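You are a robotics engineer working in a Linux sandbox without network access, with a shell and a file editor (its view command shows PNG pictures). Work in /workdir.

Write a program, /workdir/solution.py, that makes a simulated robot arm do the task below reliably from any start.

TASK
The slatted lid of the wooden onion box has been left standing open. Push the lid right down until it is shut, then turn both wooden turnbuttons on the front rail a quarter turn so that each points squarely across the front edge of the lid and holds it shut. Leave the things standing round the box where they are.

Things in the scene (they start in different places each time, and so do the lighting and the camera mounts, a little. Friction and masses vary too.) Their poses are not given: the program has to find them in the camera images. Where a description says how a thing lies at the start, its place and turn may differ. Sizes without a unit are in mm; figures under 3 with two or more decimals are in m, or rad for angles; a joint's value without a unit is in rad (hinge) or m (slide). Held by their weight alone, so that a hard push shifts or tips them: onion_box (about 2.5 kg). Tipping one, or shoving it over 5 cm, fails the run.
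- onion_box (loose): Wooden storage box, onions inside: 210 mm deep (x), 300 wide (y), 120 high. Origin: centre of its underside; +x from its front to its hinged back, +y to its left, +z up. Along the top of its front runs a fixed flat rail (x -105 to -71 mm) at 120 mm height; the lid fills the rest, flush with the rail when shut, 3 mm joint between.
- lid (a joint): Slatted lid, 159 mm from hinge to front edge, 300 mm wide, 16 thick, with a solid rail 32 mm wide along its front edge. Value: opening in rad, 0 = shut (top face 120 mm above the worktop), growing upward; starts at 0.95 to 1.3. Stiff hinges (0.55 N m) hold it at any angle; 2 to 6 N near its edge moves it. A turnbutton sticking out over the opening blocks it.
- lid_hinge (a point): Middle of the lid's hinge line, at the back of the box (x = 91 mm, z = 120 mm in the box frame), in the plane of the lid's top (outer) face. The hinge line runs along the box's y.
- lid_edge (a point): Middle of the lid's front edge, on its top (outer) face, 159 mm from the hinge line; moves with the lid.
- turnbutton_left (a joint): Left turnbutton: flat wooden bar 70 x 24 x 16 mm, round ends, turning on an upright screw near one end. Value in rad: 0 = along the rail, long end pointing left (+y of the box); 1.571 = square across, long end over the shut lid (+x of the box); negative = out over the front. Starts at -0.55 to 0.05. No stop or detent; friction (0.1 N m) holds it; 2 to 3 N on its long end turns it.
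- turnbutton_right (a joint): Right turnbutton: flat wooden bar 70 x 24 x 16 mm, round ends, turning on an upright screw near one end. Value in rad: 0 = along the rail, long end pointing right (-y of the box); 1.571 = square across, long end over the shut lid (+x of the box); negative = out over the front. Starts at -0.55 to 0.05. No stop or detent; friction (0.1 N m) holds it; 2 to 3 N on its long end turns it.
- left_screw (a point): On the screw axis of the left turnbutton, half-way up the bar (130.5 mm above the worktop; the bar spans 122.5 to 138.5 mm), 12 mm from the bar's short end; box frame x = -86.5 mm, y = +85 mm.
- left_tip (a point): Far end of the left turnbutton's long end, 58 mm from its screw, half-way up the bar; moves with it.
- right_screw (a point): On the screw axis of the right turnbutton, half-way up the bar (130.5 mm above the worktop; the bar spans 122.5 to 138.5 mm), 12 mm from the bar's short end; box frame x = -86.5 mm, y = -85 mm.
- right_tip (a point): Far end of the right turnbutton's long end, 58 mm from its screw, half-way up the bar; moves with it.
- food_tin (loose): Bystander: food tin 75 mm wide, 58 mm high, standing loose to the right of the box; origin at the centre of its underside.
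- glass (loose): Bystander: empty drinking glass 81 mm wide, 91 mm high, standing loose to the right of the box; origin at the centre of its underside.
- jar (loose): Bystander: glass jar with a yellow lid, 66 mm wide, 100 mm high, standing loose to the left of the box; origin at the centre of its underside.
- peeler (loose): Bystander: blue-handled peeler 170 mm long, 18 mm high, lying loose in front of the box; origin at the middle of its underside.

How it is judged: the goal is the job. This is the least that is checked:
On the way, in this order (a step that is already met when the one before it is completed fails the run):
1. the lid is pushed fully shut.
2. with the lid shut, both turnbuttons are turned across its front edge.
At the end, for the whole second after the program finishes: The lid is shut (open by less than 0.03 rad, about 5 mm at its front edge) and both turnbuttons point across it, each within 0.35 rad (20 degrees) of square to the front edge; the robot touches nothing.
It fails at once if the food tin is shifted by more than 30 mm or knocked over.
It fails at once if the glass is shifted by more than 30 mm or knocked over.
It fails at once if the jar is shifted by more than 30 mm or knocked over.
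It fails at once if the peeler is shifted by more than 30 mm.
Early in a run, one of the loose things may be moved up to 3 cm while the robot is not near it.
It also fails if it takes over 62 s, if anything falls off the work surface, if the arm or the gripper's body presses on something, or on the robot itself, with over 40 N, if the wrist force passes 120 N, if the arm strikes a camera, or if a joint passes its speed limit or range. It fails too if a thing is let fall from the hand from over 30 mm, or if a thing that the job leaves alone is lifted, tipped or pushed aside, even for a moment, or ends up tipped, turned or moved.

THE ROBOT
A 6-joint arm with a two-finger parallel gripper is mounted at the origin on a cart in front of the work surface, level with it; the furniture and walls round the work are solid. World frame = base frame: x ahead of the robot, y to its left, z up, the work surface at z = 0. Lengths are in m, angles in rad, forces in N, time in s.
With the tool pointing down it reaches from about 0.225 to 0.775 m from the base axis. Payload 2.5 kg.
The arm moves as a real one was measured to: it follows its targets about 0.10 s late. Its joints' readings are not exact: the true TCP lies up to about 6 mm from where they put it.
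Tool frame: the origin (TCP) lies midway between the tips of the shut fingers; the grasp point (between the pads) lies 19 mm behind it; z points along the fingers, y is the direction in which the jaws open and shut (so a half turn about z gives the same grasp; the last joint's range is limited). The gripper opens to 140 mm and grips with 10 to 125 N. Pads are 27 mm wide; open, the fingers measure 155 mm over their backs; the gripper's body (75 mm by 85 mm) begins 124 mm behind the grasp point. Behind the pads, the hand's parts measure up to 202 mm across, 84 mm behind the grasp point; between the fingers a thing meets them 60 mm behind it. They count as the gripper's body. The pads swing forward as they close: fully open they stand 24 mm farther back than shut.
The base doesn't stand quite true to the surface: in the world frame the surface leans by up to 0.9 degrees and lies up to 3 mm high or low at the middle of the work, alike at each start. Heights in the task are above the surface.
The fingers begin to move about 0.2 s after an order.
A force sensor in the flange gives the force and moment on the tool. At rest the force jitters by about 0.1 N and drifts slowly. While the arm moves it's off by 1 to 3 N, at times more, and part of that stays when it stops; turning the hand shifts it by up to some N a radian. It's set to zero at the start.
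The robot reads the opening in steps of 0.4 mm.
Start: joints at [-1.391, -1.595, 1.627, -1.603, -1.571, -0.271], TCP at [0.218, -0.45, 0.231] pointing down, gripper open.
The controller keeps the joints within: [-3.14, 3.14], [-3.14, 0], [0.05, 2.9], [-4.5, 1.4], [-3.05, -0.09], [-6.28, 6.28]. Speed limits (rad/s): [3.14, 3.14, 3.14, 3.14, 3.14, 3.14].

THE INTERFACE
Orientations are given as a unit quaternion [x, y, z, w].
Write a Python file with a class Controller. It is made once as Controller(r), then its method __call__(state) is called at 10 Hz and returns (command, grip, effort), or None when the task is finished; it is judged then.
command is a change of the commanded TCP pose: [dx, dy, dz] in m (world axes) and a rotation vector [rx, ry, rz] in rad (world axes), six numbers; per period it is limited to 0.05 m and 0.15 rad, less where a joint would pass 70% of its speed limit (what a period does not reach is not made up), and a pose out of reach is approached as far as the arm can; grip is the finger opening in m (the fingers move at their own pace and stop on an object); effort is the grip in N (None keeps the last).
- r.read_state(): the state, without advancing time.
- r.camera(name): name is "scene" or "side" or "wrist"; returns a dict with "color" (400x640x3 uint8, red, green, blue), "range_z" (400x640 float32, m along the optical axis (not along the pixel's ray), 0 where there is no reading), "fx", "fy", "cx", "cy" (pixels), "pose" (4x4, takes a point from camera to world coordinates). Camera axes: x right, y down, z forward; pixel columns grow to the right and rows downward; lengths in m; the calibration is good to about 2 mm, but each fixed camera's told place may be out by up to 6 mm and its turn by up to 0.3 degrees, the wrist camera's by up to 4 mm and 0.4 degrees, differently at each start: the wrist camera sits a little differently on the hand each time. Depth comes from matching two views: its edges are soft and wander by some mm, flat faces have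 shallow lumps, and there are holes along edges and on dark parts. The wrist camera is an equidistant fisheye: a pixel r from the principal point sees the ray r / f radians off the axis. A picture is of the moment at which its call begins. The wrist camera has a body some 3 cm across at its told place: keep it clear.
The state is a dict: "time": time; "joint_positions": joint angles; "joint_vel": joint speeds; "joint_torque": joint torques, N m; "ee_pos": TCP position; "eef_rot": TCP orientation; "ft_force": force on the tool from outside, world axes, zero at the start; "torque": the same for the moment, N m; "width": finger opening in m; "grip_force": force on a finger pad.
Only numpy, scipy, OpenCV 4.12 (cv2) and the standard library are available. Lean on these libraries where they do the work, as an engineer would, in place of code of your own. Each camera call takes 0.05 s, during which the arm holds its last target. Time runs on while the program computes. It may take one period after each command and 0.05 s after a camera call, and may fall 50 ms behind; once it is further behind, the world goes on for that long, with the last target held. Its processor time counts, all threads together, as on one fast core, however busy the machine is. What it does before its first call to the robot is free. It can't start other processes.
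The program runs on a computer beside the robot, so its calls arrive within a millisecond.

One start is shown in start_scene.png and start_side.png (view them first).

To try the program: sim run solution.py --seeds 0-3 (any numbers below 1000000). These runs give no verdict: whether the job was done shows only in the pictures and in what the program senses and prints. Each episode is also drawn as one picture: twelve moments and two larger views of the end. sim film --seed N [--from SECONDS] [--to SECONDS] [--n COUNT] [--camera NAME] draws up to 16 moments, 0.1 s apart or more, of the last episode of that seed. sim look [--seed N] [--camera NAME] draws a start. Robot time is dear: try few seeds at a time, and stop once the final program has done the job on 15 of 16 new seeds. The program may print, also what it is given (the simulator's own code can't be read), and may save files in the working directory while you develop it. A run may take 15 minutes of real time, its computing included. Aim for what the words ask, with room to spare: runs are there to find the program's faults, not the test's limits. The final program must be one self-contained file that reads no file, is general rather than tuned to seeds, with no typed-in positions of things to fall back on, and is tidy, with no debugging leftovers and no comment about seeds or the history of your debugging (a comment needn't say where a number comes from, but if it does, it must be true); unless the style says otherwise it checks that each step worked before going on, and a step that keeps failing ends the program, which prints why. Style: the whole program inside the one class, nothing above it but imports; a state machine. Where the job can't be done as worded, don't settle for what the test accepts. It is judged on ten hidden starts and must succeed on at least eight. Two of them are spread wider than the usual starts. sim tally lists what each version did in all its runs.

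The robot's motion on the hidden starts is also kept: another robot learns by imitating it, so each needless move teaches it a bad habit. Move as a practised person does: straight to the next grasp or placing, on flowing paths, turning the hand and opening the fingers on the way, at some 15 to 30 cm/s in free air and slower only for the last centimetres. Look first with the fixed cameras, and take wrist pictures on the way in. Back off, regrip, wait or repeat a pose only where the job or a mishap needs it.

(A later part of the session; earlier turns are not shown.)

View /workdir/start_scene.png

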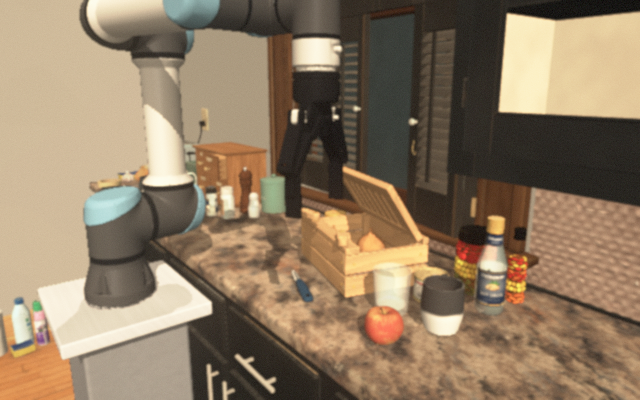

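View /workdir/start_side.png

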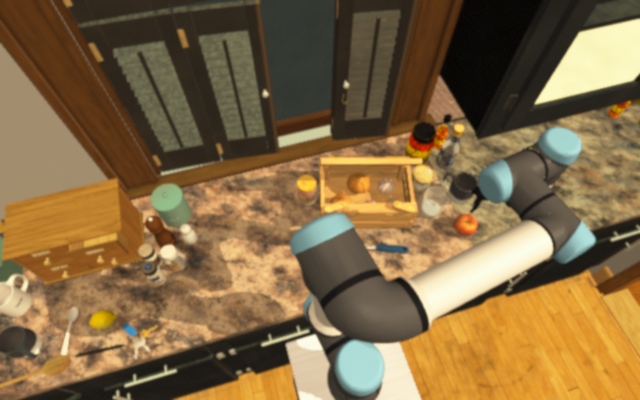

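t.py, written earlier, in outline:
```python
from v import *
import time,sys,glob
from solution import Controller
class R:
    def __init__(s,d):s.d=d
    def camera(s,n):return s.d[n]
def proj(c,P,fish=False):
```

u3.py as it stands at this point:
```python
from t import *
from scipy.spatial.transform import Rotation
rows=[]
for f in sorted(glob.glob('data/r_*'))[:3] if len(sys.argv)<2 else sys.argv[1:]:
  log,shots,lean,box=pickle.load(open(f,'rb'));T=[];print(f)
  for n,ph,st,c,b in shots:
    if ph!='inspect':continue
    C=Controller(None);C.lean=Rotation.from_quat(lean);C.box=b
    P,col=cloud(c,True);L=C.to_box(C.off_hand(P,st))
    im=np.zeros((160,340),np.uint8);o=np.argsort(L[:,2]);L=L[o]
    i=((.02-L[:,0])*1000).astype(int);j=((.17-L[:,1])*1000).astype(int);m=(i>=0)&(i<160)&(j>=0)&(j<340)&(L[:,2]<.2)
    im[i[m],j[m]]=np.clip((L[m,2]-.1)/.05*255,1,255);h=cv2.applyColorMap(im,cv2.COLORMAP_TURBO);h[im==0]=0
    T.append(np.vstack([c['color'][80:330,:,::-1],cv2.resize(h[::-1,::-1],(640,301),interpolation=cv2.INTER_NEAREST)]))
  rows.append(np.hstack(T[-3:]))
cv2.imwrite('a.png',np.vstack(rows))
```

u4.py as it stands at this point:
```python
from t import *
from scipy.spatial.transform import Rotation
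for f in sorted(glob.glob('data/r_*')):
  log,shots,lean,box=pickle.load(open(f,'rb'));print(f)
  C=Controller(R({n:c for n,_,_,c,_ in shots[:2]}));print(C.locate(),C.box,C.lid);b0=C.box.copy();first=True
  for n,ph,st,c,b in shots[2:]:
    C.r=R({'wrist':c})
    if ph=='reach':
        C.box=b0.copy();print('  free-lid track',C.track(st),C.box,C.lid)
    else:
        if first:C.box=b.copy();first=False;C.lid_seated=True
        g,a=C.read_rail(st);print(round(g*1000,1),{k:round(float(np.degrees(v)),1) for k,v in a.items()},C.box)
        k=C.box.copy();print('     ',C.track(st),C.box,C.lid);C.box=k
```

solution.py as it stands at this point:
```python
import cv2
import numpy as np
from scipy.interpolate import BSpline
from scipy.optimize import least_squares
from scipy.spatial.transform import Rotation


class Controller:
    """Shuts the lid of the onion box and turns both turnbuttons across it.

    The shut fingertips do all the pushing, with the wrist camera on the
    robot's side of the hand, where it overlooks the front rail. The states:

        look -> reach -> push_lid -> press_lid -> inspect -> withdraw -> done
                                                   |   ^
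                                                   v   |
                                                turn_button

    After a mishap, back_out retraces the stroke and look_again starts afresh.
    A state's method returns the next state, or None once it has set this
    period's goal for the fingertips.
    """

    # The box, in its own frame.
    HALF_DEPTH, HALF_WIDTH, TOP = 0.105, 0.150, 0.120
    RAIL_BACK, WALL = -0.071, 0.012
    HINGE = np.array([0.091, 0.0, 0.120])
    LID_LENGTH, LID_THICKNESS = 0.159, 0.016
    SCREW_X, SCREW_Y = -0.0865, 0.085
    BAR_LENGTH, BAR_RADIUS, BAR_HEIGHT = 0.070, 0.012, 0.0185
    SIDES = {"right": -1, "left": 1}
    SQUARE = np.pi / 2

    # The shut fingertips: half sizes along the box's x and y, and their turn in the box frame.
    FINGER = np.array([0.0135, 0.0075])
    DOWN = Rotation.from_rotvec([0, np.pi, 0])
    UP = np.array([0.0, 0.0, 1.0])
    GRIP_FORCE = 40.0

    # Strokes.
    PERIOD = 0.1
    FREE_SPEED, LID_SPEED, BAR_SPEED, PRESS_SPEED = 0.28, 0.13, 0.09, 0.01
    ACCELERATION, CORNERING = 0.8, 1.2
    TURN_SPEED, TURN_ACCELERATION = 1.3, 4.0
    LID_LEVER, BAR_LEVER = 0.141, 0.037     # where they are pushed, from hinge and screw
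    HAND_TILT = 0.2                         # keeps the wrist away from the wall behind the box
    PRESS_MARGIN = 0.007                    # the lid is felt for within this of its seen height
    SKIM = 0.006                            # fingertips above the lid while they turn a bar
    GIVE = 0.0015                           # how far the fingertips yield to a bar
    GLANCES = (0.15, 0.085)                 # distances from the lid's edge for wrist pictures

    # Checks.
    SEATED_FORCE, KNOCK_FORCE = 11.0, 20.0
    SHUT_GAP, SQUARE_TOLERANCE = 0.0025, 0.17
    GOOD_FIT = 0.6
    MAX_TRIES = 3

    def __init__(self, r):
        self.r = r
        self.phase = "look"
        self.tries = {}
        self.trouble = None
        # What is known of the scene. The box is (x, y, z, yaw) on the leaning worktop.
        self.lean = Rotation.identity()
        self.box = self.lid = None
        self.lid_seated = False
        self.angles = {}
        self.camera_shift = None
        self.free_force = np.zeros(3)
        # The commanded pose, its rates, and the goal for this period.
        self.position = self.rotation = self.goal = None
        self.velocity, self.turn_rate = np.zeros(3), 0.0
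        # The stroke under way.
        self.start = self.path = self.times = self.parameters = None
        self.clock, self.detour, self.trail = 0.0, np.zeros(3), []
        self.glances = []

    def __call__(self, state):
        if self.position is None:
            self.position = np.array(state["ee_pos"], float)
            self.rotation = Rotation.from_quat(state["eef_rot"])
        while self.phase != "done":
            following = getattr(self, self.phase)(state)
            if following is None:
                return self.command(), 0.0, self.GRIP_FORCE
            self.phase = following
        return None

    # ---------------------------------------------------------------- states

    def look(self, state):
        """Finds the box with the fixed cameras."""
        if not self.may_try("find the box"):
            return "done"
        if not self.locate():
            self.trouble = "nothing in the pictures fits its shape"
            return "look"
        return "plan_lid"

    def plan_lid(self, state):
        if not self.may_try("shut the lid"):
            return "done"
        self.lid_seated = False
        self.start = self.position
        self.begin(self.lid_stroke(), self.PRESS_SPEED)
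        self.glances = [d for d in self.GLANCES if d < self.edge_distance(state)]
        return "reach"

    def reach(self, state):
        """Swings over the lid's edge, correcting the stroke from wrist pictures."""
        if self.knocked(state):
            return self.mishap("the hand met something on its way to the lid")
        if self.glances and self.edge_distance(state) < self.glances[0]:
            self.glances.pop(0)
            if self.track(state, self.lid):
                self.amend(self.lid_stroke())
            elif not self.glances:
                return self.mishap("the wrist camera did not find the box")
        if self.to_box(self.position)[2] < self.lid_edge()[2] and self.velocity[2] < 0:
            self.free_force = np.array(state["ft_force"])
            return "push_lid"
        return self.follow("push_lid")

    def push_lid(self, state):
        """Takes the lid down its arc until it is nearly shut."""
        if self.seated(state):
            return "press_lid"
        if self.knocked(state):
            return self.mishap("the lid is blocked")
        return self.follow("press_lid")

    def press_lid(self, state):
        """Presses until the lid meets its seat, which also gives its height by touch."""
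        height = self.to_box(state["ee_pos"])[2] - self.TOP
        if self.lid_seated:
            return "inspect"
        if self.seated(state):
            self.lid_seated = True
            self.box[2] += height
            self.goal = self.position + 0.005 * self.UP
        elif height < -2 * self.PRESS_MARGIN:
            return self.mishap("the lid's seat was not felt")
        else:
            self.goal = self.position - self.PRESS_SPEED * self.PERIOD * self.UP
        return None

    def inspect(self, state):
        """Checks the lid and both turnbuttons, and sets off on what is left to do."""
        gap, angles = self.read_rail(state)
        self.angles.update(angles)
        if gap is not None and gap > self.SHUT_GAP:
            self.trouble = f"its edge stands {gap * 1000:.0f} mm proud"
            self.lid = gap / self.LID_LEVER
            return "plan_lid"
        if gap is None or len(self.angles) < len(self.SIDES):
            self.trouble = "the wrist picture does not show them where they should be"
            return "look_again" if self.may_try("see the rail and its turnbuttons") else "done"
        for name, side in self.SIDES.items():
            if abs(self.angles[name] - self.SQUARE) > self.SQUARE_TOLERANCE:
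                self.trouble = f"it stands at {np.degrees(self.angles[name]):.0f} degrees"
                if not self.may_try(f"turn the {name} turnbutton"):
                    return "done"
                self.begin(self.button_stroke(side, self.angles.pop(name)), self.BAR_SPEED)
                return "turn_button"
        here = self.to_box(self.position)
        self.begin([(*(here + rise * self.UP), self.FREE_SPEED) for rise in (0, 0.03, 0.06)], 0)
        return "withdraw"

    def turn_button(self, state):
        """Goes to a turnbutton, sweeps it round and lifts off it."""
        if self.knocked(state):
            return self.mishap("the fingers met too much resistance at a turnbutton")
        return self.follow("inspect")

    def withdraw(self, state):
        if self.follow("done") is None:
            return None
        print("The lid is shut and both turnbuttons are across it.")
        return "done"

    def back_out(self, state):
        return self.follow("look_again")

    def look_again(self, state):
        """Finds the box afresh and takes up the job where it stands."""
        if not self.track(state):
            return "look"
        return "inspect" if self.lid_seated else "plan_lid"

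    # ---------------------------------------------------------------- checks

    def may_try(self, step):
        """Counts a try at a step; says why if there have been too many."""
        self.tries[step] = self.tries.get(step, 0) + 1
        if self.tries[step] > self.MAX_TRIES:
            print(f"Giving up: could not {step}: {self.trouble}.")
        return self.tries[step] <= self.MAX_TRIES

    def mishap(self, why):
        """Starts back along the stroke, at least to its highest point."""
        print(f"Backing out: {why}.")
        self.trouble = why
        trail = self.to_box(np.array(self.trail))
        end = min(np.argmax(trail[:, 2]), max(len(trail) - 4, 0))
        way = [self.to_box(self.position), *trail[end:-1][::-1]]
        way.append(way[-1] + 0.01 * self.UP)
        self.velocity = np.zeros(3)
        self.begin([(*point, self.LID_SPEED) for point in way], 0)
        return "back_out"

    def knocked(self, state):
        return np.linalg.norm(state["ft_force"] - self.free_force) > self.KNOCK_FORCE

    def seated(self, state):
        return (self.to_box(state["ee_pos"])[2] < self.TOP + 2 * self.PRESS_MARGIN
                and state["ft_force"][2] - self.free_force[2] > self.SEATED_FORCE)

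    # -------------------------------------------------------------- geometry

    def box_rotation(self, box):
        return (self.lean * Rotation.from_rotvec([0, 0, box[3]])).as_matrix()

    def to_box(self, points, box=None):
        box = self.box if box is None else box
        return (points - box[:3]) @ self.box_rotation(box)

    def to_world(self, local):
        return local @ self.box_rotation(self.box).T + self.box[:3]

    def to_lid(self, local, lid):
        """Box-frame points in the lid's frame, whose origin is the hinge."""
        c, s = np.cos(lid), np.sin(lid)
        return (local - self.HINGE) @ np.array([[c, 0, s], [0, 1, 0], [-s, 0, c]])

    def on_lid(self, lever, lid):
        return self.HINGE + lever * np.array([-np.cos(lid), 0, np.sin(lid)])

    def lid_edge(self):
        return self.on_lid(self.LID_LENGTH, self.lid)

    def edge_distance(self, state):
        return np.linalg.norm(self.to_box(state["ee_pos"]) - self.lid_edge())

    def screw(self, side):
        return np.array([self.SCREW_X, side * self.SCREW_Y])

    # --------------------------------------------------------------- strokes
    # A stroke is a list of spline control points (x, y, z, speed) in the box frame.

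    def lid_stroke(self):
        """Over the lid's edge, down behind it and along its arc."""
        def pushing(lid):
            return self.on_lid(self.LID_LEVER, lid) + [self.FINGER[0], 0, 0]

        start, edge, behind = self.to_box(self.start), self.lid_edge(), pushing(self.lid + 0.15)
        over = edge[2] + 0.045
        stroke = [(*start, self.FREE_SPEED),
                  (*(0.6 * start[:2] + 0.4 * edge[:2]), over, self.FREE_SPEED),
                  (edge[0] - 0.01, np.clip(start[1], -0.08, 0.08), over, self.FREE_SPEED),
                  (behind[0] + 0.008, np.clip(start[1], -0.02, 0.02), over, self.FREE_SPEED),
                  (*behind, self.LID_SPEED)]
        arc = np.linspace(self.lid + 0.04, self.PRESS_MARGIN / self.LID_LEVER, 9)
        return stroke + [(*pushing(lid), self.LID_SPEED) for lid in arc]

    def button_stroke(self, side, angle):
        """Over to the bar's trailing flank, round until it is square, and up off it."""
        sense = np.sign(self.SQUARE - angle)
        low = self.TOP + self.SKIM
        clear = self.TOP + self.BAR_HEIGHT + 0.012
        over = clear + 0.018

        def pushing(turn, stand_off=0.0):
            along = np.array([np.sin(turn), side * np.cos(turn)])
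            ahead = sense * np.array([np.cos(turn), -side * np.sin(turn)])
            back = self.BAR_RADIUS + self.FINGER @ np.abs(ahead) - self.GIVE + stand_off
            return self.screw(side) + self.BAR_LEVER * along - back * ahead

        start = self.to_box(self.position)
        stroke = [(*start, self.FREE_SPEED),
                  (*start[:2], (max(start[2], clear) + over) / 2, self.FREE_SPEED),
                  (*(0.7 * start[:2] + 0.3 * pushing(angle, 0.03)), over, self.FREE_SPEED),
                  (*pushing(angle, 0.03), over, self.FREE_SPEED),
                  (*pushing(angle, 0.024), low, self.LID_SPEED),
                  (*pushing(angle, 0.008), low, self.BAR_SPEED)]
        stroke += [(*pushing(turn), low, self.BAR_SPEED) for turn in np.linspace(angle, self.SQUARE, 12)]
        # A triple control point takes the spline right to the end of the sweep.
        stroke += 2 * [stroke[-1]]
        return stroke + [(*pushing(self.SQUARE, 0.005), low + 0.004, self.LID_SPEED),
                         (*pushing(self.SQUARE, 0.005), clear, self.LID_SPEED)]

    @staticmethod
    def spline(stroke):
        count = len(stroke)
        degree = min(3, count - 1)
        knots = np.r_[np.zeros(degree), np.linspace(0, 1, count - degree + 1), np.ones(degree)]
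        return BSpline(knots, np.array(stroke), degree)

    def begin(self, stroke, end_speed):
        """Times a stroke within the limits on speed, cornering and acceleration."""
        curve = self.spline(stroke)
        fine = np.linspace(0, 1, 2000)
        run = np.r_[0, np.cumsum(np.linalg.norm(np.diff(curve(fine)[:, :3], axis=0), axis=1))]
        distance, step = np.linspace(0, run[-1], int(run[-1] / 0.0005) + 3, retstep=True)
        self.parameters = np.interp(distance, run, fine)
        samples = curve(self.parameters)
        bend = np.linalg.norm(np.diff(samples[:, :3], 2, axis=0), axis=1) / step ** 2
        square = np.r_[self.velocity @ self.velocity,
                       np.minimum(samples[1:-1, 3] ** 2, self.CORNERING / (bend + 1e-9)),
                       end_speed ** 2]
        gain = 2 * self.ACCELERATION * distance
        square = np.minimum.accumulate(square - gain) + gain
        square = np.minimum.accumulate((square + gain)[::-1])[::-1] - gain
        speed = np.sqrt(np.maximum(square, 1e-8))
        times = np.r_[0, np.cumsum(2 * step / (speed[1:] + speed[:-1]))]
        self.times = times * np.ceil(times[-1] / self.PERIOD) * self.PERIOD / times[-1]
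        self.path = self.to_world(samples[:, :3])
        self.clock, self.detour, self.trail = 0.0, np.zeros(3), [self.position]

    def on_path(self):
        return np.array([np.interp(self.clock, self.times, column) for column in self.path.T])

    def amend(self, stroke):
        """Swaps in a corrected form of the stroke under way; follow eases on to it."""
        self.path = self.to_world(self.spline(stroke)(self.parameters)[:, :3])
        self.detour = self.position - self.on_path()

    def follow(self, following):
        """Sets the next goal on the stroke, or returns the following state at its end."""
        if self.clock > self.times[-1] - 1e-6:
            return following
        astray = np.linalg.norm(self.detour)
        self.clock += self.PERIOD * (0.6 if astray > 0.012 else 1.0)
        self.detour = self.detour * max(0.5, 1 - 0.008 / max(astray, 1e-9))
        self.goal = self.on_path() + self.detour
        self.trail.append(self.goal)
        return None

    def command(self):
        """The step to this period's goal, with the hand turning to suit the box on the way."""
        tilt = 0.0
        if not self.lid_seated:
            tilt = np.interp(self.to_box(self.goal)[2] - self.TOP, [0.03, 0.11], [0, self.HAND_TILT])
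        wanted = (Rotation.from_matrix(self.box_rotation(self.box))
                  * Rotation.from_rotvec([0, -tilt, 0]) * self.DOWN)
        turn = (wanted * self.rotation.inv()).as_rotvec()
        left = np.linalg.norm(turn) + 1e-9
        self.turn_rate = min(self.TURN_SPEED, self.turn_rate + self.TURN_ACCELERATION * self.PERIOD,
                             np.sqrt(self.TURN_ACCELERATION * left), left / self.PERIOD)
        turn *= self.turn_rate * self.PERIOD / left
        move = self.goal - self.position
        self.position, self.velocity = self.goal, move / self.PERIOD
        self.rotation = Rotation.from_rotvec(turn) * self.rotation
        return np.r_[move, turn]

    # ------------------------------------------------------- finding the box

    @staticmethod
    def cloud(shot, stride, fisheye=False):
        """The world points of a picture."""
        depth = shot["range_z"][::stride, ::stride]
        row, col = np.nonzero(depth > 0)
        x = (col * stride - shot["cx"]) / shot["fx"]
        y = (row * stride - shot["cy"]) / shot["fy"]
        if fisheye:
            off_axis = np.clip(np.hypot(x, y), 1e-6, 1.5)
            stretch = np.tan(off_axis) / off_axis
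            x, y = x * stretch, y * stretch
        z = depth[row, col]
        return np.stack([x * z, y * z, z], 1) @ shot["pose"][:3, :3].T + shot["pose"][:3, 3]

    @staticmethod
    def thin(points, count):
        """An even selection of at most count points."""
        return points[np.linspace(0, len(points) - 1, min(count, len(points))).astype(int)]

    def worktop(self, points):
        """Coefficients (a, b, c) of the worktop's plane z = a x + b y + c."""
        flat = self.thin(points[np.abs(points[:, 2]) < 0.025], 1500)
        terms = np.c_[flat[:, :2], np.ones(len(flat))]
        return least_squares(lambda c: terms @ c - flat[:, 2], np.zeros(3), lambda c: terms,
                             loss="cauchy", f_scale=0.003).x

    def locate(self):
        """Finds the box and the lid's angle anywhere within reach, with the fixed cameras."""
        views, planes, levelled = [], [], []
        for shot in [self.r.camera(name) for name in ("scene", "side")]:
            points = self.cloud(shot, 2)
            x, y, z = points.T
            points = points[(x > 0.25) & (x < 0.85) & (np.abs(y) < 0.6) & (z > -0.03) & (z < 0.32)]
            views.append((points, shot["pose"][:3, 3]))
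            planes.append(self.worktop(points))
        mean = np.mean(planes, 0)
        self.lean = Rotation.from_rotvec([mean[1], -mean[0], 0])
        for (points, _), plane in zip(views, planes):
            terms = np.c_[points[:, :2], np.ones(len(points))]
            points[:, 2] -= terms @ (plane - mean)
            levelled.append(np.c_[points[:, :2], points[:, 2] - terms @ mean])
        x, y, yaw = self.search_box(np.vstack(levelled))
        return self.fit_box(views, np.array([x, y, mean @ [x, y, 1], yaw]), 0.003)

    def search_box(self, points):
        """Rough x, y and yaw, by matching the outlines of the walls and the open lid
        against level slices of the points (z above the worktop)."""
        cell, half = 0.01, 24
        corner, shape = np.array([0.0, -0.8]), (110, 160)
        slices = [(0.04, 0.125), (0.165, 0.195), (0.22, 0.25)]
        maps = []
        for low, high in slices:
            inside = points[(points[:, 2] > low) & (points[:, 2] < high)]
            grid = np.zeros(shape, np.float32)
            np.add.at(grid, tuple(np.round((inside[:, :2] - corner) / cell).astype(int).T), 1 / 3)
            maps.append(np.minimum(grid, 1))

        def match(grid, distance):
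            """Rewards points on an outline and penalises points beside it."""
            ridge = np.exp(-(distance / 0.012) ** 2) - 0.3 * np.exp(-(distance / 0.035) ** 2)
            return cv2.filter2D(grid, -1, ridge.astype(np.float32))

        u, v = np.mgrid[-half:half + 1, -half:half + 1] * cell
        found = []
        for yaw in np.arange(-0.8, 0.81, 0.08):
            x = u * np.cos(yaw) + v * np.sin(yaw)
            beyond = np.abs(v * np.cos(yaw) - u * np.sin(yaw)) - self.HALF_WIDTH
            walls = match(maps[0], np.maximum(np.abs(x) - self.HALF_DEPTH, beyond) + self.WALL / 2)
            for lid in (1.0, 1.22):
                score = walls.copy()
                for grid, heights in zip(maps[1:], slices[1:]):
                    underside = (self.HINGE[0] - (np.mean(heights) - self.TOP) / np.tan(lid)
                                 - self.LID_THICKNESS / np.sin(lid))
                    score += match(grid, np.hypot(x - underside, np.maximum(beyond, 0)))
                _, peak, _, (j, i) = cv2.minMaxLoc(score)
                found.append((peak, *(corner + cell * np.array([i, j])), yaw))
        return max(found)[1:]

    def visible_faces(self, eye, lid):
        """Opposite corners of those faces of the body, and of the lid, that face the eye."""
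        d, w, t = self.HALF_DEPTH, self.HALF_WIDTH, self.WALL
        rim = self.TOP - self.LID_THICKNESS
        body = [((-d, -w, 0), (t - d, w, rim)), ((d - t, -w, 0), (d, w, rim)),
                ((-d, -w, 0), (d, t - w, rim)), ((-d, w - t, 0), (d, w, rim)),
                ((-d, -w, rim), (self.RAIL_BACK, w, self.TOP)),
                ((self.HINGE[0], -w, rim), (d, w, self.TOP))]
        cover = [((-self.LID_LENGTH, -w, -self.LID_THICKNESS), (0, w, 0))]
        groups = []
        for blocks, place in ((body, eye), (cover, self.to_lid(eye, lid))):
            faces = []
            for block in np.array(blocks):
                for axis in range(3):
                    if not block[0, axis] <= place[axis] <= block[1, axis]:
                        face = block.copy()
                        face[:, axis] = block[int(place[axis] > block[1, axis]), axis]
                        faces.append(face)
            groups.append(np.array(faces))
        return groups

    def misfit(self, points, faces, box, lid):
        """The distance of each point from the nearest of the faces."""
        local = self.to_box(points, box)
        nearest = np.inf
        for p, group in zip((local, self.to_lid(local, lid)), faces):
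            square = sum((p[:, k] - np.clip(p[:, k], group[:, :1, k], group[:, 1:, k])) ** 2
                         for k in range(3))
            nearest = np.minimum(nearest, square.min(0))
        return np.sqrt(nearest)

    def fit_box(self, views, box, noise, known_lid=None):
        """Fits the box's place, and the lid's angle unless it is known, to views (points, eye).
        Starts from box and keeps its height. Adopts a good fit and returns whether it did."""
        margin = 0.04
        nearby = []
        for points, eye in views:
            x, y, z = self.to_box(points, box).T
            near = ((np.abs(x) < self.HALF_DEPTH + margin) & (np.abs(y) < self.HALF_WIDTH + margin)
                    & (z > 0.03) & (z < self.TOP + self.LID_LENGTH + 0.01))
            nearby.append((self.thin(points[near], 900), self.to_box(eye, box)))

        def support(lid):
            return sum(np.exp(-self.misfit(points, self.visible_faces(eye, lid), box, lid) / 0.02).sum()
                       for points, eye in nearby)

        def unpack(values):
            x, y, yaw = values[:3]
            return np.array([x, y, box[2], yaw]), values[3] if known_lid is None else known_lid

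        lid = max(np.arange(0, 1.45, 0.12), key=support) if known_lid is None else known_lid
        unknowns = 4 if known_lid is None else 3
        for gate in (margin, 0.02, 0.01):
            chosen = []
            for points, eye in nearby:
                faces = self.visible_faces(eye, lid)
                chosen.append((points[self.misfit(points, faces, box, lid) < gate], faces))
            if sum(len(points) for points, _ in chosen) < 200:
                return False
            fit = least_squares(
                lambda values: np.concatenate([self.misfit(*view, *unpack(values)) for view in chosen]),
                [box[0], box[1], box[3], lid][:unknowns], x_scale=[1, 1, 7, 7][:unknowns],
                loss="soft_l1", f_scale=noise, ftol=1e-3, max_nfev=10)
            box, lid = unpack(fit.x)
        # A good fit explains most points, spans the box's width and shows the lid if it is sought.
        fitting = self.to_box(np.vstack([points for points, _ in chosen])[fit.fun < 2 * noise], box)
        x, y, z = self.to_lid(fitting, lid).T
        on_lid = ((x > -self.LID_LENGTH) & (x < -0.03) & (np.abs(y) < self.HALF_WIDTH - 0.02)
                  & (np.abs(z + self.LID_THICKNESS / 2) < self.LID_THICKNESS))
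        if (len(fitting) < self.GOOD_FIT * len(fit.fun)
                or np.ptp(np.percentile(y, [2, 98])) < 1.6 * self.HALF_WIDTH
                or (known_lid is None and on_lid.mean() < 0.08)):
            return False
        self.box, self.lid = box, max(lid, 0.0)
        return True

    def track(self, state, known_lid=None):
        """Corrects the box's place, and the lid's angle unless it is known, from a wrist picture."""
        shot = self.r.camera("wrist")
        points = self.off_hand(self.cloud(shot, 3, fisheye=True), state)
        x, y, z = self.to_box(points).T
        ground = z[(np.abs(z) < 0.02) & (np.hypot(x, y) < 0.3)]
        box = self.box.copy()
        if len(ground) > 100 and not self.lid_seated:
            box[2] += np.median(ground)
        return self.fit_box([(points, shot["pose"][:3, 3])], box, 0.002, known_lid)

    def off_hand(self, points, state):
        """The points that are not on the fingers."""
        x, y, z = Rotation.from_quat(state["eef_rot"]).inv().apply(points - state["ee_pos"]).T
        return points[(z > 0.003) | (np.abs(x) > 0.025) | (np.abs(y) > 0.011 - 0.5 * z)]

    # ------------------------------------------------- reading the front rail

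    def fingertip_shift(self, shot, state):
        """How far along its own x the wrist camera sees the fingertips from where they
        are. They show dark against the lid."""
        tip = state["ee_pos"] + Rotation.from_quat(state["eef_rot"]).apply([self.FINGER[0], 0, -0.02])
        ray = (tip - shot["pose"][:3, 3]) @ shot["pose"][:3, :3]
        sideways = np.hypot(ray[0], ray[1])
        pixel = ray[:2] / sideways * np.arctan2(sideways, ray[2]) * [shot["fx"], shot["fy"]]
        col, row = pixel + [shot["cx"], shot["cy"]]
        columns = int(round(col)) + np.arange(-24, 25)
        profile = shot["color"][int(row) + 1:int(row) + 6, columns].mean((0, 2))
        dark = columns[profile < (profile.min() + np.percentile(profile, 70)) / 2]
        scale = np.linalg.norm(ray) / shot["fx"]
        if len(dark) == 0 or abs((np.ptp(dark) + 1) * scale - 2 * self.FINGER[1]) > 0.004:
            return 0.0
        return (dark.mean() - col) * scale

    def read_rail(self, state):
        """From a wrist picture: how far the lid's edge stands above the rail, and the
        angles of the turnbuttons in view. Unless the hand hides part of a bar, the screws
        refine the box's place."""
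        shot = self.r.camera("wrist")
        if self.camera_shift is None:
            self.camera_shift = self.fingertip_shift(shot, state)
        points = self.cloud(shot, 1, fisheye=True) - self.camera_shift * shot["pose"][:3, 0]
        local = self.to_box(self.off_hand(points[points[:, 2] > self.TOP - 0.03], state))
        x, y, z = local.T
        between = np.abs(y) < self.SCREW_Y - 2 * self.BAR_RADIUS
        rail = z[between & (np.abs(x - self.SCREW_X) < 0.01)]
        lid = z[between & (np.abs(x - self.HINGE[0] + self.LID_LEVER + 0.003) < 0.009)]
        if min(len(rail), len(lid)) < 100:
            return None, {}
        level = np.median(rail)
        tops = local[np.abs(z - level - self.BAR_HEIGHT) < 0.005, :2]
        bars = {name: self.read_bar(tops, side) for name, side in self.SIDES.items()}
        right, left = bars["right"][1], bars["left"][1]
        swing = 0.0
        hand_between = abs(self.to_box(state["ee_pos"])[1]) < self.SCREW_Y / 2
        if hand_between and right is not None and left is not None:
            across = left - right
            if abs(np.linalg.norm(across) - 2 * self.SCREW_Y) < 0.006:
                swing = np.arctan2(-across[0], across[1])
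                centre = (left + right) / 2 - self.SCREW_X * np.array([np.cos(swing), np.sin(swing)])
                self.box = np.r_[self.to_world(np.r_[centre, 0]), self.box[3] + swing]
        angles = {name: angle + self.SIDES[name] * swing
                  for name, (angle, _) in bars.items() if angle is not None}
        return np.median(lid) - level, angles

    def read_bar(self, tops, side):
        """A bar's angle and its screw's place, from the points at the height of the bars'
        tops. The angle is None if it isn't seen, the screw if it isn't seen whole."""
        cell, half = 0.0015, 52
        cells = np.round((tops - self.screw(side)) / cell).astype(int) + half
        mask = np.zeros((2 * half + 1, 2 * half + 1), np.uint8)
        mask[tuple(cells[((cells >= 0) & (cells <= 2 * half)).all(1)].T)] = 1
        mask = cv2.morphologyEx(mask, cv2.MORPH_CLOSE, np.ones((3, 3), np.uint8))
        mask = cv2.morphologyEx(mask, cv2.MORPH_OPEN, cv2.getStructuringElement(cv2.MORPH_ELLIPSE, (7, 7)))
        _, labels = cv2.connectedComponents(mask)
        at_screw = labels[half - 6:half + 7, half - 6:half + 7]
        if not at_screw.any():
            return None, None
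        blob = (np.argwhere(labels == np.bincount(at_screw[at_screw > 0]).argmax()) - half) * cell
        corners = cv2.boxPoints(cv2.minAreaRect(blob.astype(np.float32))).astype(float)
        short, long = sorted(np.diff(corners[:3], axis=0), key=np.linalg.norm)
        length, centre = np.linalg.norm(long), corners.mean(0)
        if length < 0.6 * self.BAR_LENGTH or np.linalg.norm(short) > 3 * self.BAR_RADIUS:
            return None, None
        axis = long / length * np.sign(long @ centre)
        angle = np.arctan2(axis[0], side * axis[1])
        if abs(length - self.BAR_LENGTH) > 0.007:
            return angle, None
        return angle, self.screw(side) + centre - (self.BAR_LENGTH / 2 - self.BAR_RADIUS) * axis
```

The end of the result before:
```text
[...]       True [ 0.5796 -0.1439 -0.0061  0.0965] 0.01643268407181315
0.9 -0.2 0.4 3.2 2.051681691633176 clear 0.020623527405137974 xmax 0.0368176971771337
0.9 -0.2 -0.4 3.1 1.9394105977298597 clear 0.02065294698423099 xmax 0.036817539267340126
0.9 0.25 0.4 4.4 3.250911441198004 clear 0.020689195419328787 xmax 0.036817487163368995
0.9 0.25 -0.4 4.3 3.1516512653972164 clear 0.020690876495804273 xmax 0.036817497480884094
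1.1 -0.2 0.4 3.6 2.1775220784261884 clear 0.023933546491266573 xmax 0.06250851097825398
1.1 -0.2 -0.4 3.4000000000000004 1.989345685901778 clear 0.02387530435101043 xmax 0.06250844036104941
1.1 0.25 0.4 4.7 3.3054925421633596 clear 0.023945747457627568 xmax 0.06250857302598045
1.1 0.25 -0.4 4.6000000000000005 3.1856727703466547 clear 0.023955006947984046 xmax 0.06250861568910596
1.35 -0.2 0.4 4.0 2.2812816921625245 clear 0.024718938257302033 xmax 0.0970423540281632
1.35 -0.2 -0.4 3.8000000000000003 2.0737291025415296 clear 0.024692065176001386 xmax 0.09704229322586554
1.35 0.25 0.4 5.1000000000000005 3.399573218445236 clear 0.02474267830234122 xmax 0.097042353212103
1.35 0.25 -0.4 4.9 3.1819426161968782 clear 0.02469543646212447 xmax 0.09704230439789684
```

```bash
cd /workdir; python3 - <<'E'
s=open('solution.py').read()
def rep(a,b):
    global s
    assert s.count(a)==1,a
    s=s.replace(a,b)
rep("GIVE = 0.0015 ","GIVE = 0.002  ")
rep('return self.follow("look_again")','return self.follow("inspect" if self.lid_seated else "look_again")')
rep("After a mishap, back_out retraces the stroke and look_again starts afresh.","After a mishap, back_out retraces the stroke and the job is taken up from a new picture.")
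open('solution.py','w').write(s)
E
cat > fa.txt <<'E'
Hook = Controller
class Controller(Hook):
    def locate(s):
        ok = Hook.locate(s); s.box[:2] += [-.029, .008]; return ok
    def seated(s, st):
        if not hasattr(s, 'f1') and s.to_box(st['ee_pos'])[2] < s.TOP + .009: s.f1 = 1; return True
        return Hook.seated(s, st) or (getattr(s, 'f1', 0) == 1 and not setattr(s, 'f1', 2))
    def button_stroke(s, side, a):
        s.GIVE = .014 if side > 0 and a < 1 else Hook.GIVE
        return Hook.button_stroke(s, side, a)
E
cat > fb.txt <<'E'
Hook = Controller
class Controller(Hook):
    def locate(s):
        ok = Hook.locate(s); s.box[:2] += [.025, -.016]; return ok
    def knocked(s, st):
        if s.phase == 'push_lid' and not hasattr(s, 'f1') and s.to_box(st['ee_pos'])[2] < .19: s.f1 = 1; return True
        if s.phase == 'turn_button' and not hasattr(s, 'f2') and s.clock > 1.6: s.f2 = 1; return True
        return Hook.knocked(s, st)
E
cat solution.py hook.txt fa.txt > dev.py; sim run dev.py --seeds 7; cat solution.py hook.txt fb.txt > dev.py; sim run dev.py --seeds 8
```

```text
seed 7: ran (16.27 s, 0.12 s of it while the program computed)
  peaks (forces smoothed over 0.04 s; joint_speed as a share of its limit): {'wrist_N': 19.88, 'joint_speed': 0.65}
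  printed:
      locate True [ 0.5746  0.0875 -0.002  -0.1196] 1.0766551332406076
      track 2.33 True [ 0.5716  0.0864 -0.004  -0.0965] 1.077
      track 2.77 True [ 0.5716  0.0846 -0.0038 -0.0993] 1.077
      rail 4.72 8.8 {'right': -30.8, 'left': 0.5} [ 0.5734  0.0865  0.0038 -0.0902] shift -0.8
      rail 7.88 -0.2 {'right': -31.6, 'left': -0.1} [ 0.574   0.0863 -0.0058 -0.0911] shift -0.8
      rail 10.53 -0.1 {'left': -5.7} [ 0.574   0.0863 -0.0058 -0.0911] shift -0.8
      track 10.53 True [ 0.5917  0.0897 -0.0058 -0.0215] 0.008
      rail 10.53 -0.2 {'right': 76.0, 'left': -3.2} [ 0.5917  0.0897 -0.0058 -0.0215] shift -0.8
      rail 11.88 -0.2 {'right': 83.7, 'left': np.float64(0.0)} [ 0.5917  0.0897 -0.0058 -0.0215] shift -0.8
      rail 14.43 -0.0 {'right': 83.9, 'left': 90.0} [ 0.5917  0.0897 -0.0058 -0.0215] shift -0.8
    The lid is shut and both turnbuttons are across it.
       {'reach': (41, 5.8), 'push_lid': (13, 4.7), 'press_lid': (21, 20.6), 'turn_button': (63, 14.3), 'withdraw': (5, 1.8), 'done': (1, 0.9)} lost mm 3.5 rot 0.001
       data/r_5746_875.pkl
seed 7 drawn, picture: /workdir/pics/film_15_7.png
1 run
seed 8: ran (19.75 s, 0.1 s of it while the program computed)
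  peaks (forces smoothed over 0.04 s; joint_speed as a share of its limit): {'wrist_N': 22.49, 'joint_speed': 0.61}
  printed:
      locate True [ 0.511   0.0957 -0.0026  0.1307] 1.2727405021738674
      track 2.4 True [ 0.5073  0.0962 -0.0023  0.1465] 1.273
      track 2.85 True [ 0.5081  0.095  -0.0024  0.1466] 1.273
    Backing out: the lid is blocked.
      track 6.8 True [ 0.5048  0.0939 -0.0035  0.129 ] 0.412
      track 7.35 True [ 0.5033  0.0943 -0.0031  0.1294] 0.412
      track 7.7 True [ 0.5066  0.0966 -0.0029  0.1427] 0.412
      rail 10.15 -0.3 {'right': -15.9, 'left': -18.5} [ 0.5095  0.0967 -0.0064  0.1413] shift -0.8
    Backing out: the fingers met too much resistance at a turnbutton.
      rail 13.2 -0.1 {'right': 19.7, 'left': -21.8} [ 0.5095  0.0967 -0.0064  0.1413] shift -0.8
      rail 15.15 -0.5 {'right': 90.0, 'left': -21.4} [ 0.5095  0.0967 -0.0064  0.1413] shift -0.8
      rail 17.9 -0.5 {'left': 90.0} [ 0.5095  0.0967 -0.0064  0.1413] shift -0.8
    The lid is shut and both turnbuttons are across it.
       {'reach': (44, 12.6), 'push_lid': (16, 4.1), 'back_out': (38, 4.7), 'press_lid': (13, 25.4), 'turn_button': (62, 5.7), 'withdraw': (5, 2.0), 'done': (1, 1.7)} lost mm 3.6 rot 0.001
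       data/r_5110_957.pkl
seed 8 drawn, picture: /workdir/pics/film_16_8.png
1 run
```

```bash
cd /workdir; cat > u5.py <<'E'
from t import *
log,shots,lean,box=pickle.load(open(sys.argv[1],'rb'))
for ph,st,p,l in log:
    if float(sys.argv[2])<st['time']<float(sys.argv[3]):print(ph,round(st['time'],2),(l*1000).round(1),st['ft_force'].round(1))
E
python3 u5.py data/r_5746_875.pkl 7.7 12; sed -i 's/T\[-3:\]/T[-5:-2] if len(T)>5 else T[-3:]/' u3.py; python3 u3.py data/r_5746_875.pkl data/r_5110_957.pkl; sim film --seed 7 --from 8.8 --to 10.6 --n 12 --camera wrist
```

View /workdir/a.png

```text
press_lid 7.78 [-36.5   0.  120. ] [-11.6  -3.9  18.5]
turn_button 7.88 [-37.2   0.2 120.5] [-2.4 -4.3  0.2]
turn_button 8.03 [-37.3   0.  125.5] [-2.6 -4.9 -0.5]
turn_button 8.12 [-38.6  -0.9 135. ] [-2.7 -3.7 -1.2]
turn_button 8.22 [-43.6  -4.9 149. ] [-0.9 -3.4  0. ]
turn_button 8.32 [-55.8 -14.4 160.1] [-1.4 -3.6 -0.3]
turn_button 8.43 [-74.8 -28.9 165.6] [-2.4 -3.1  0.2]
turn_button 8.53 [-96.4 -45.3 167.4] [-2.7 -3.6  0.4]
turn_button 8.62 [-117.6  -61.6  166.4] [-2.3 -3.8  1.3]
turn_button 8.72 [-135.2  -75.8  161.4] [-2.8 -4.9  0.7]
turn_button 8.82 [-144.9  -85.2  151. ] [-3.3 -4.3  0.9]
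turn_button 8.93 [-146.   -90.6  137.5] [-4.2 -4.6 -0.3]
turn_button 9.03 [-140.7  -95.1  128.6] [-3.3 -3.7 -1. ]
turn_button 9.12 [-133.  -100.3  126.3] [-2.8 -4.8 -0. ]
turn_button 9.22 [-126.6 -106.2  126. ] [-5.  -1.5  2. ]
turn_button 9.32 [-120.7 -112.6  125.9] [-4.4 -1.5 -0.3]
turn_button 9.43 [-114.2 -118.6  125.9] [-6.3 -1.5  0.1]
turn_button 9.53 [-106.9 -123.5  125.8] [-6.9 -3.3  0.2]
turn_button 9.62 [ -98.9 -127.2  125.8] [-7.1 -3.4  0.1]
turn_button 9.72 [ -90.3 -129.   125.8] [-7.1 -5.2 -0.4]
turn_button 9.82 [ -81.5 -128.8  125.8] [-6.9 -6.6 -0.4]
turn_button 9.93 [ -73.  -126.5  125.8] [-6.2 -8.1 -0.9]
turn_button 10.03 [ -65.3 -122.4  125.8] [-5.9 -7.5 -1.4]
turn_button 10.12 [ -58.7 -116.6  125.8] [-4.8 -8.  -1.8]
turn_button 10.22 [ -53.6 -109.8  125.8] [-4.6 -7.5 -2.4]
turn_button 10.32 [ -50.8 -105.1  126.3] [-4.6 -6.8 -3.3]
turn_button 10.43 [ -50.  -105.5  130.2] [-2.7 -4.1 -1. ]
turn_button 10.53 [ -74.5 -107.   140.4] [-2.9 -5.4 -0.2]
turn_button 10.78 [ -74.3 -108.7  153.4] [-3.2 -4.  -1.3]
turn_button 10.88 [ -71.8 -115.2  162.1] [-3.3 -3.   0.2]
turn_button 10.97 [ -67.5 -127.2  165.9] [-2.1 -3.9  0.6]
turn_button 11.07 [ -64.1 -136.1  160.4] [-2.1 -4.6  1.3]
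turn_button 11.18 [ -62.  -138.   147.1] [-2.9 -4.6  1. ]
turn_button 11.28 [ -60.8 -133.7  133.2] [-2.9 -5.2  0. ]
turn_button 11.38 [ -58.7 -125.4  127.1] [-3.1 -4.5 -1.1]
turn_button 11.47 [ -55.9 -116.8  126.1] [-3.  -4.7  0.2]
turn_button 11.57 [ -52.7 -109.5  126. ] [-3.4 -7.4 -0.2]
turn_button 11.68 [ -50.4 -104.9  126.4] [-3.3 -6.1 -1.9]
turn_button 11.78 [ -49.9 -105.3  130.3] [-2.9 -4.4 -1.9]
turn_button 11.88 [ -49.6 -106.9  140.2] [-3.2 -4.1 -1.1]
data/r_5746_875.pkl
data/r_5110_957.pkl
picture: /workdir/pics/part_0_7.png
```

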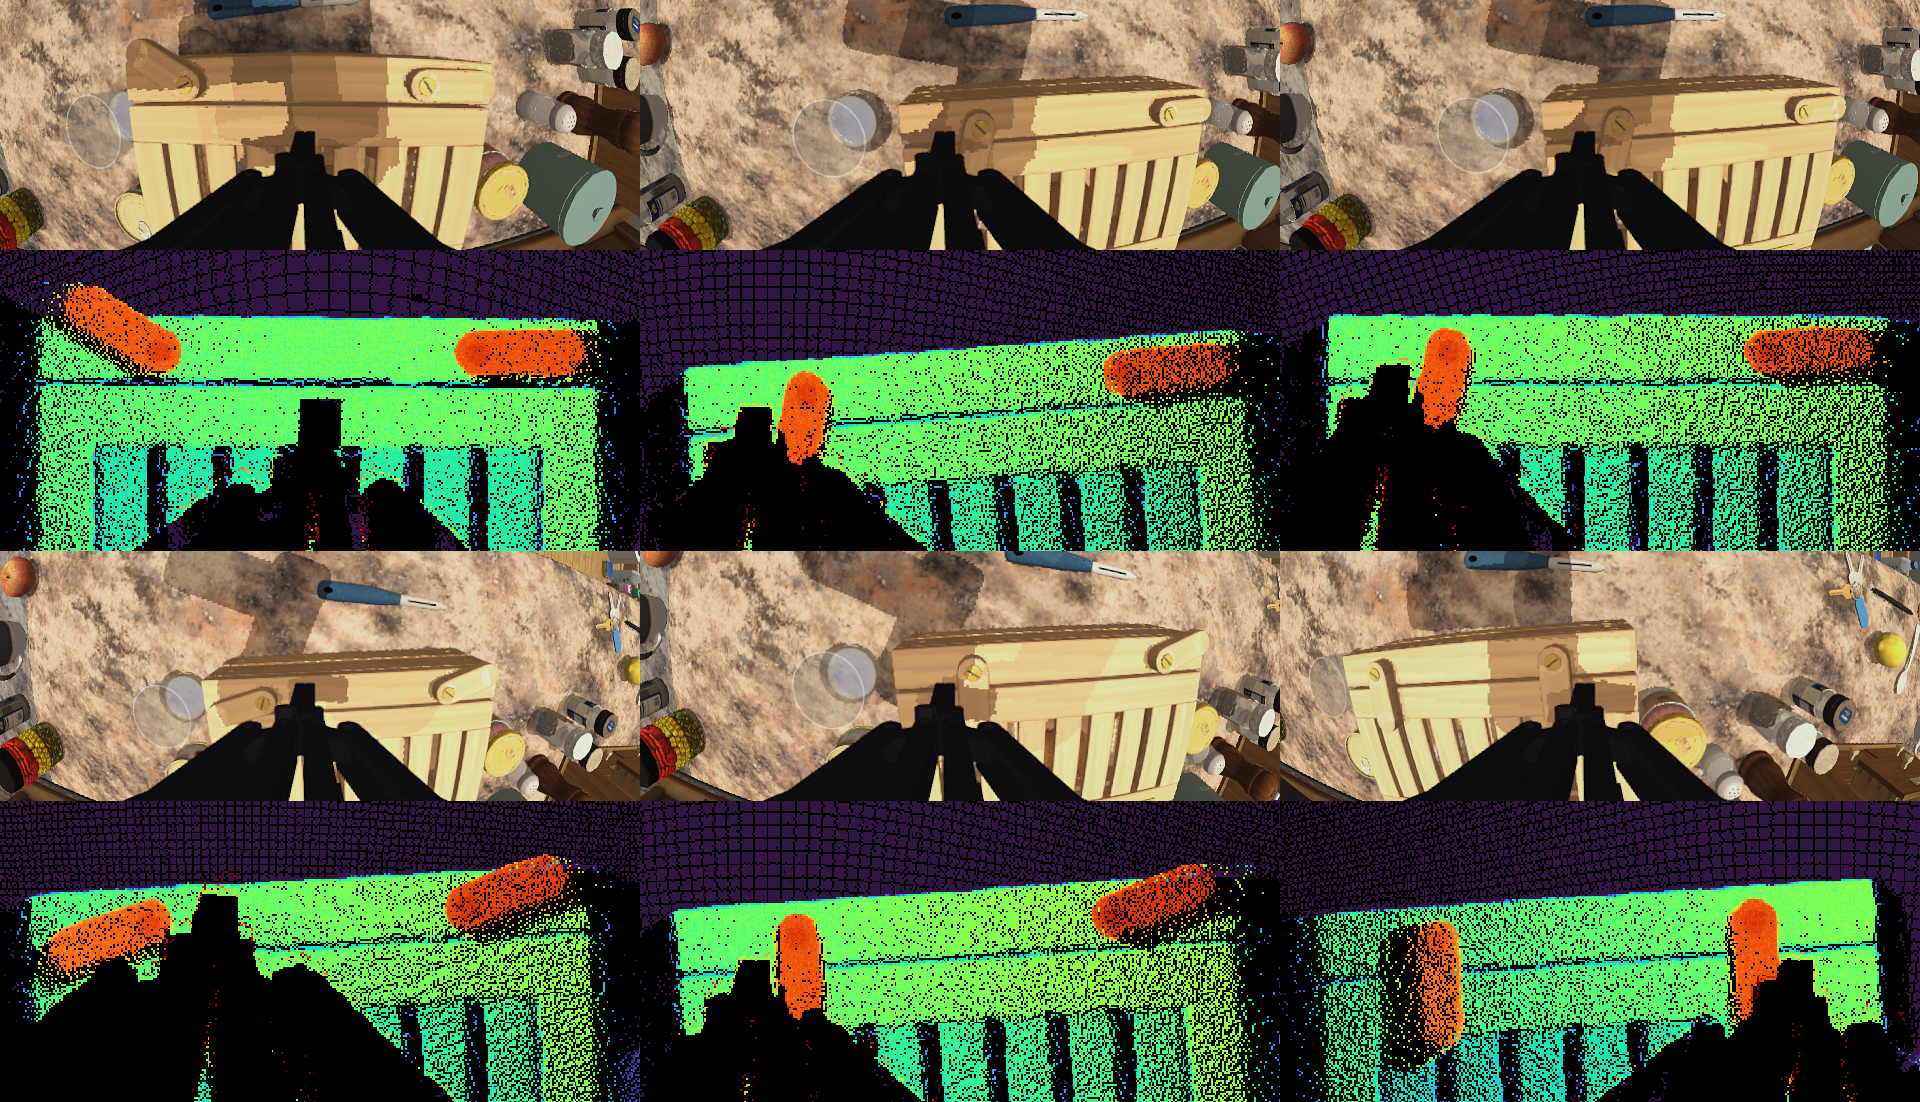

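```bash
cd /workdir; python3 - <<'E'
s=open('solution.py').read()
def rep(a,b):
    global s
    assert s.count(a)==1,a
    s=s.replace(a,b)
rep('''    LID_LEVER, BAR_LEVER = 0.141, 0.037     # where they are pushed, from hinge and screw
''','''    LID_LEVER = 0.141                       # where the lid is pushed, from its hinge
    BAR_LEVERS = (0.043, 0.048)             # where a bar is pushed, at 0 and at square
''')
rep('''and up off it."""''','''and up off it.

        The box slides under a few newtons, so one corner of the fingertips pushes far out
        on the bar and creeps outward, where friction helps the turn."""''')
rep('''            back = self.BAR_RADIUS + self.FINGER @ np.abs(ahead) - self.GIVE + stand_off
            return self.screw(side) + self.BAR_LEVER * along - back * ahead
''','''            lever = np.interp(turn, [0, self.SQUARE], self.BAR_LEVERS)
            back = self.BAR_RADIUS - self.GIVE + stand_off
            return self.screw(side) + lever * along - back * ahead - corner
''')
rep('''        low = self.TOP + self.SKIM
''','''        corner = self.FINGER * [1, -sense * side]
        low = self.TOP + self.SKIM
''')
rep("pushing(angle, 0.008)","pushing(angle, 0.01)")
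rep('''        angle = np.arctan2(axis[0], side * axis[1])
        if abs(length - self.BAR_LENGTH) > 0.007:
            return angle, None
        return angle, self.screw(side) + centre - (self.BAR_LENGTH / 2 - self.BAR_RADIUS) * axis
''','''        screw = self.screw(side) + centre - (length - width) / 2 * axis
        return np.arctan2(axis[0], side * axis[1]), screw
''')
rep('''        length, centre = np.linalg.norm(long), corners.mean(0)
        if length < 0.6 * self.BAR_LENGTH or np.linalg.norm(short) > 3 * self.BAR_RADIUS:
            return None, None''','''        length, width, centre = np.linalg.norm(long), np.linalg.norm(short), corners.mean(0)
        if length < 0.6 * self.BAR_LENGTH or width > 3 * self.BAR_RADIUS:
            return None''')
rep("            return None, None\n        blob","            return None\n        blob")
rep("tops. The angle is None if it isn't seen, the screw if it isn't seen whole.","tops, or None if it isn't seen. The hand may hide its long end.")
a=s.index("        right, left = bars[");b=s.index("        return np.median(lid) - level")
s=s[:a]+'''        swing = 0.0
        if all(bars.values()):
            right, left = bars["right"][1], bars["left"][1]
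            across = left - right
            if abs(np.linalg.norm(across) - 2 * self.SCREW_Y) < 0.006:
                swing = np.arctan2(-across[0], across[1])
                centre = (left + right) / 2 - self.SCREW_X * np.array([np.cos(swing), np.sin(swing)])
                self.box = np.r_[self.to_world(np.r_[centre, 0]), self.box[3] + swing]
        angles = {name: bar[0] + self.SIDES[name] * swing for name, bar in bars.items() if bar}
'''+s[b:]
rep('''angles of the turnbuttons in view. Unless the hand hides part of a bar, the screws
        refine the box's place."""''','''angles of the turnbuttons in view. Their screws refine the box's place."""''')
open('solution.py','w').write(s)
h=open('hook.txt').read()
h=h.replace("            name =","""            T = [(q['ft_force'], l) for ph, q, _, l in s.log if ph == 'turn_button']
            for sg in (-1, 1):
                I = [i for i, (f, l) in enumerate(T) if l[2] < .1275 and l[1] * sg > .06]
                if I: print('   bar force', sg, np.array([np.linalg.norm((T[i][0] - T[I[0] - 1][0])[:2]) for i in I]).round(1))
            name =""")
open('hook.txt','w').write(h)
E
export OMP_NUM_THREADS=1; python3 u4.py 2>&1 | grep -v '^  '; python3 t2.py | grep 'clear own'; sim tally | tail -8; cat solution.py hook.txt > dev.py; sim run dev.py --seeds 7-8
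```

```text
data/r_5045_271.pkl
True [ 0.5045  0.0271 -0.002   0.0815] 0.9694236427131219
-0.3 {'right': -16.6, 'left': -19.0} [ 0.5012  0.0259 -0.0067  0.0807]
-0.2 {'right': 86.0, 'left': -17.8} [ 0.5004  0.0294 -0.0067  0.0925]
-0.3 {'right': 86.4, 'left': 89.8} [ 0.5041  0.0274 -0.0067  0.0892]
data/r_5110_957.pkl
True [ 0.511   0.0957 -0.0026  0.1307] 1.2727405021738674
60.5 {'right': -16.9, 'left': -14.1} [ 0.5077  0.0944 -0.0024  0.1455]
-0.3 {'right': -17.1, 'left': -20.8} [ 0.5098  0.0974 -0.0025  0.1426]
-0.1 {'right': 15.5, 'left': -17.6} [ 0.516   0.0969 -0.0024  0.1939]
-0.5 {'right': 89.5, 'left': -18.0} [ 0.5211  0.1026 -0.0024  0.2019]
-0.3 {'right': 92.9, 'left': 90.9} [ 0.5255  0.1032 -0.0023  0.2184]
data/r_5495_-850.pkl
True [ 0.5495 -0.085  -0.0052 -0.2964] 1.1902822857871898
-0.3 {'right': -3.6, 'left': -18.2} [ 0.5515 -0.0828 -0.0064 -0.2702]
-0.2 {'right': 85.2, 'left': -16.7} [ 0.5505 -0.0802 -0.0065 -0.2638]
-0.2 {'right': 85.6, 'left': 86.4} [ 0.5554 -0.0831 -0.0064 -0.2644]
data/r_5746_875.pkl
True [ 0.5746  0.0875 -0.002  -0.1196] 1.0766551332406076
8.8 {'right': -30.6, 'left': 0.4} [ 0.5731  0.0865  0.0038 -0.093 ]
-0.2 {'right': -31.9, 'left': -0.1} [ 0.5738  0.0863  0.0038 -0.0941]
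-0.1 {'left': -7.1} [ 0.5738  0.0863  0.0038 -0.0941]
-0.1 {'left': -7.1} [ 0.5738  0.0863  0.0038 -0.0941]
-0.1 {'left': -7.8} [ 0.5738  0.0863  0.0038 -0.0941]
-0.2 {'left': -6.3} [ 0.5738  0.0863  0.0038 -0.0941]
Traceback (most recent call last):
TypeError: unsupported operand type(s) for *: 'NoneType' and 'int'
-0.6 -1 T 2.7 clear own 0.010627731728504765 other 0.07366504538024832 zmax 0.16757966454842443
-0.6 1 T 2.8 clear own 0.010593753184280397 other 0.012360745047854243 zmax 0.16757969733042005
-0.2 -1 T 2.5 clear own 0.015820253421492448 other 0.07366504538024832 zmax 0.16757969316594373
-0.2 1 T 2.7 clear own 0.015919784234670623 other 0.012360745047854243 zmax 0.16757969403648082
0.05 -1 T 2.4 clear own 0.017020779237397036 other 0.07366504538024832 zmax 0.1675796958115703
0.05 1 T 2.6 clear own 0.01702425759256975 other 0.012360745047854243 zmax 0.16757968511912597
version 1, grab.py: 6 runs, on seeds 0-5; peak wrist force 0 N, highest fall 0 mm, largest shift of a thing to be left alone 0 mm
version 2, dev.py: 2 runs, on seeds 2-3; peak wrist force 19 N, highest fall 0 mm, largest shift of a thing to be left alone 0 mm
version 3, dev.py: 3 runs, on seeds 0-2; peak wrist force 24 N, highest fall 0 mm, largest shift of a thing to be left alone 0 mm
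version 4, dev.py: 3 runs, on seeds 4-6; peak wrist force 23 N, highest fall 0 mm, largest shift of a thing to be left alone 0 mm
version 5, dev.py: 1 runs, on seeds 7; peak wrist force 20 N, highest fall 0 mm, largest shift of a thing to be left alone 0 mm
version 6, dev.py: 1 runs, on seeds 8; peak wrist force 22 N, highest fall 0 mm, largest shift of a thing to be left alone 0 mm
The program as it stands hasn't run.
seed 7: ran (12.96 s, 0.11 s of it while the program computed)
  peaks (forces smoothed over 0.04 s; joint_speed as a share of its limit): {'wrist_N': 25.16, 'joint_speed': 0.64}
  printed:
      locate True [ 0.5746  0.0875 -0.002  -0.1196] 1.0766551332406076
      track 2.41 True [ 0.5723  0.0857 -0.0037 -0.0935] 1.077
      track 2.76 True [ 0.5708  0.0846 -0.0038 -0.0929] 1.077
      rail 5.71 -0.2 {'right': -32.1, 'left': -2.4} [ 0.574   0.0859 -0.0059 -0.1   ] shift -0.8
      rail 8.46 -0.2 {'right': 89.0, 'left': 1.0} [ 0.5727  0.0876 -0.0059 -0.0824] shift -0.8
      rail 11.11 -0.3 {'right': 88.6, 'left': 89.5} [ 0.5778  0.0856 -0.0059 -0.0904] shift -0.8
    The lid is shut and both turnbuttons are across it.
       {'reach': (29, 5.5), 'push_lid': (13, 4.6), 'press_lid': (12, 25.7), 'turn_button': (53, 8.6), 'withdraw': (5, 2.1), 'done': (1, 1.5)} lost mm 3.5 rot 0.001
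       bar force -1 [1.2 6.4 3.7 2.7 3.2 3.1 2.7 2.8 2.9 2.3 2.8 2.9 2.6 2. ]
       bar force 1 [0.8 3.8 4.8 5.  4.8 4.5 4.3 4.6 3.6 2.2]
       data/r_5746_875.pkl
seed 8: ran (13.15 s, 0.1 s of it while the program computed)
  peaks (forces smoothed over 0.04 s; joint_speed as a share of its limit): {'wrist_N': 15.93, 'joint_speed': 0.61}
  printed:
      locate True [ 0.511   0.0957 -0.0026  0.1307] 1.2727405021738674
      track 2.4 True [ 0.5075  0.0965 -0.002   0.1466] 1.273
      track 2.75 True [ 0.5083  0.0951 -0.0024  0.1487] 1.273
      rail 6.0 -0.3 {'right': -15.6, 'left': -18.1} [ 0.5086  0.0965 -0.0063  0.1433] shift -0.8
      rail 8.55 -0.2 {'right': 89.8, 'left': -17.5} [ 0.5082  0.0973 -0.0063  0.1462] shift -0.8
      rail 11.3 -0.4 {'right': 89.7, 'left': 90.3} [ 0.5116  0.0978 -0.0063  0.1506] shift -0.8
    The lid is shut and both turnbuttons are across it.
       {'reach': (28, 10.8), 'push_lid': (16, 5.1), 'press_lid': (13, 16.4), 'turn_button': (52, 5.7), 'withdraw': (5, 2.3), 'done': (1, 1.0)} lost mm 3.6 rot 0.001
       bar force -1 [0.3 5.2 3.5 2.  2.7 1.7 2.3 2.5 2.  3.  2.6 1.4]
       bar force 1 [0.  3.9 4.3 3.3 2.8 3.4 2.4 3.3 3.4 3.4 3.7 2.2]
       data/r_5110_957.pkl
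seed 7 drawn, picture: /workdir/pics/film_18_7.png
seed 8 drawn, picture: /workdir/pics/film_18_8.png
2 run
```

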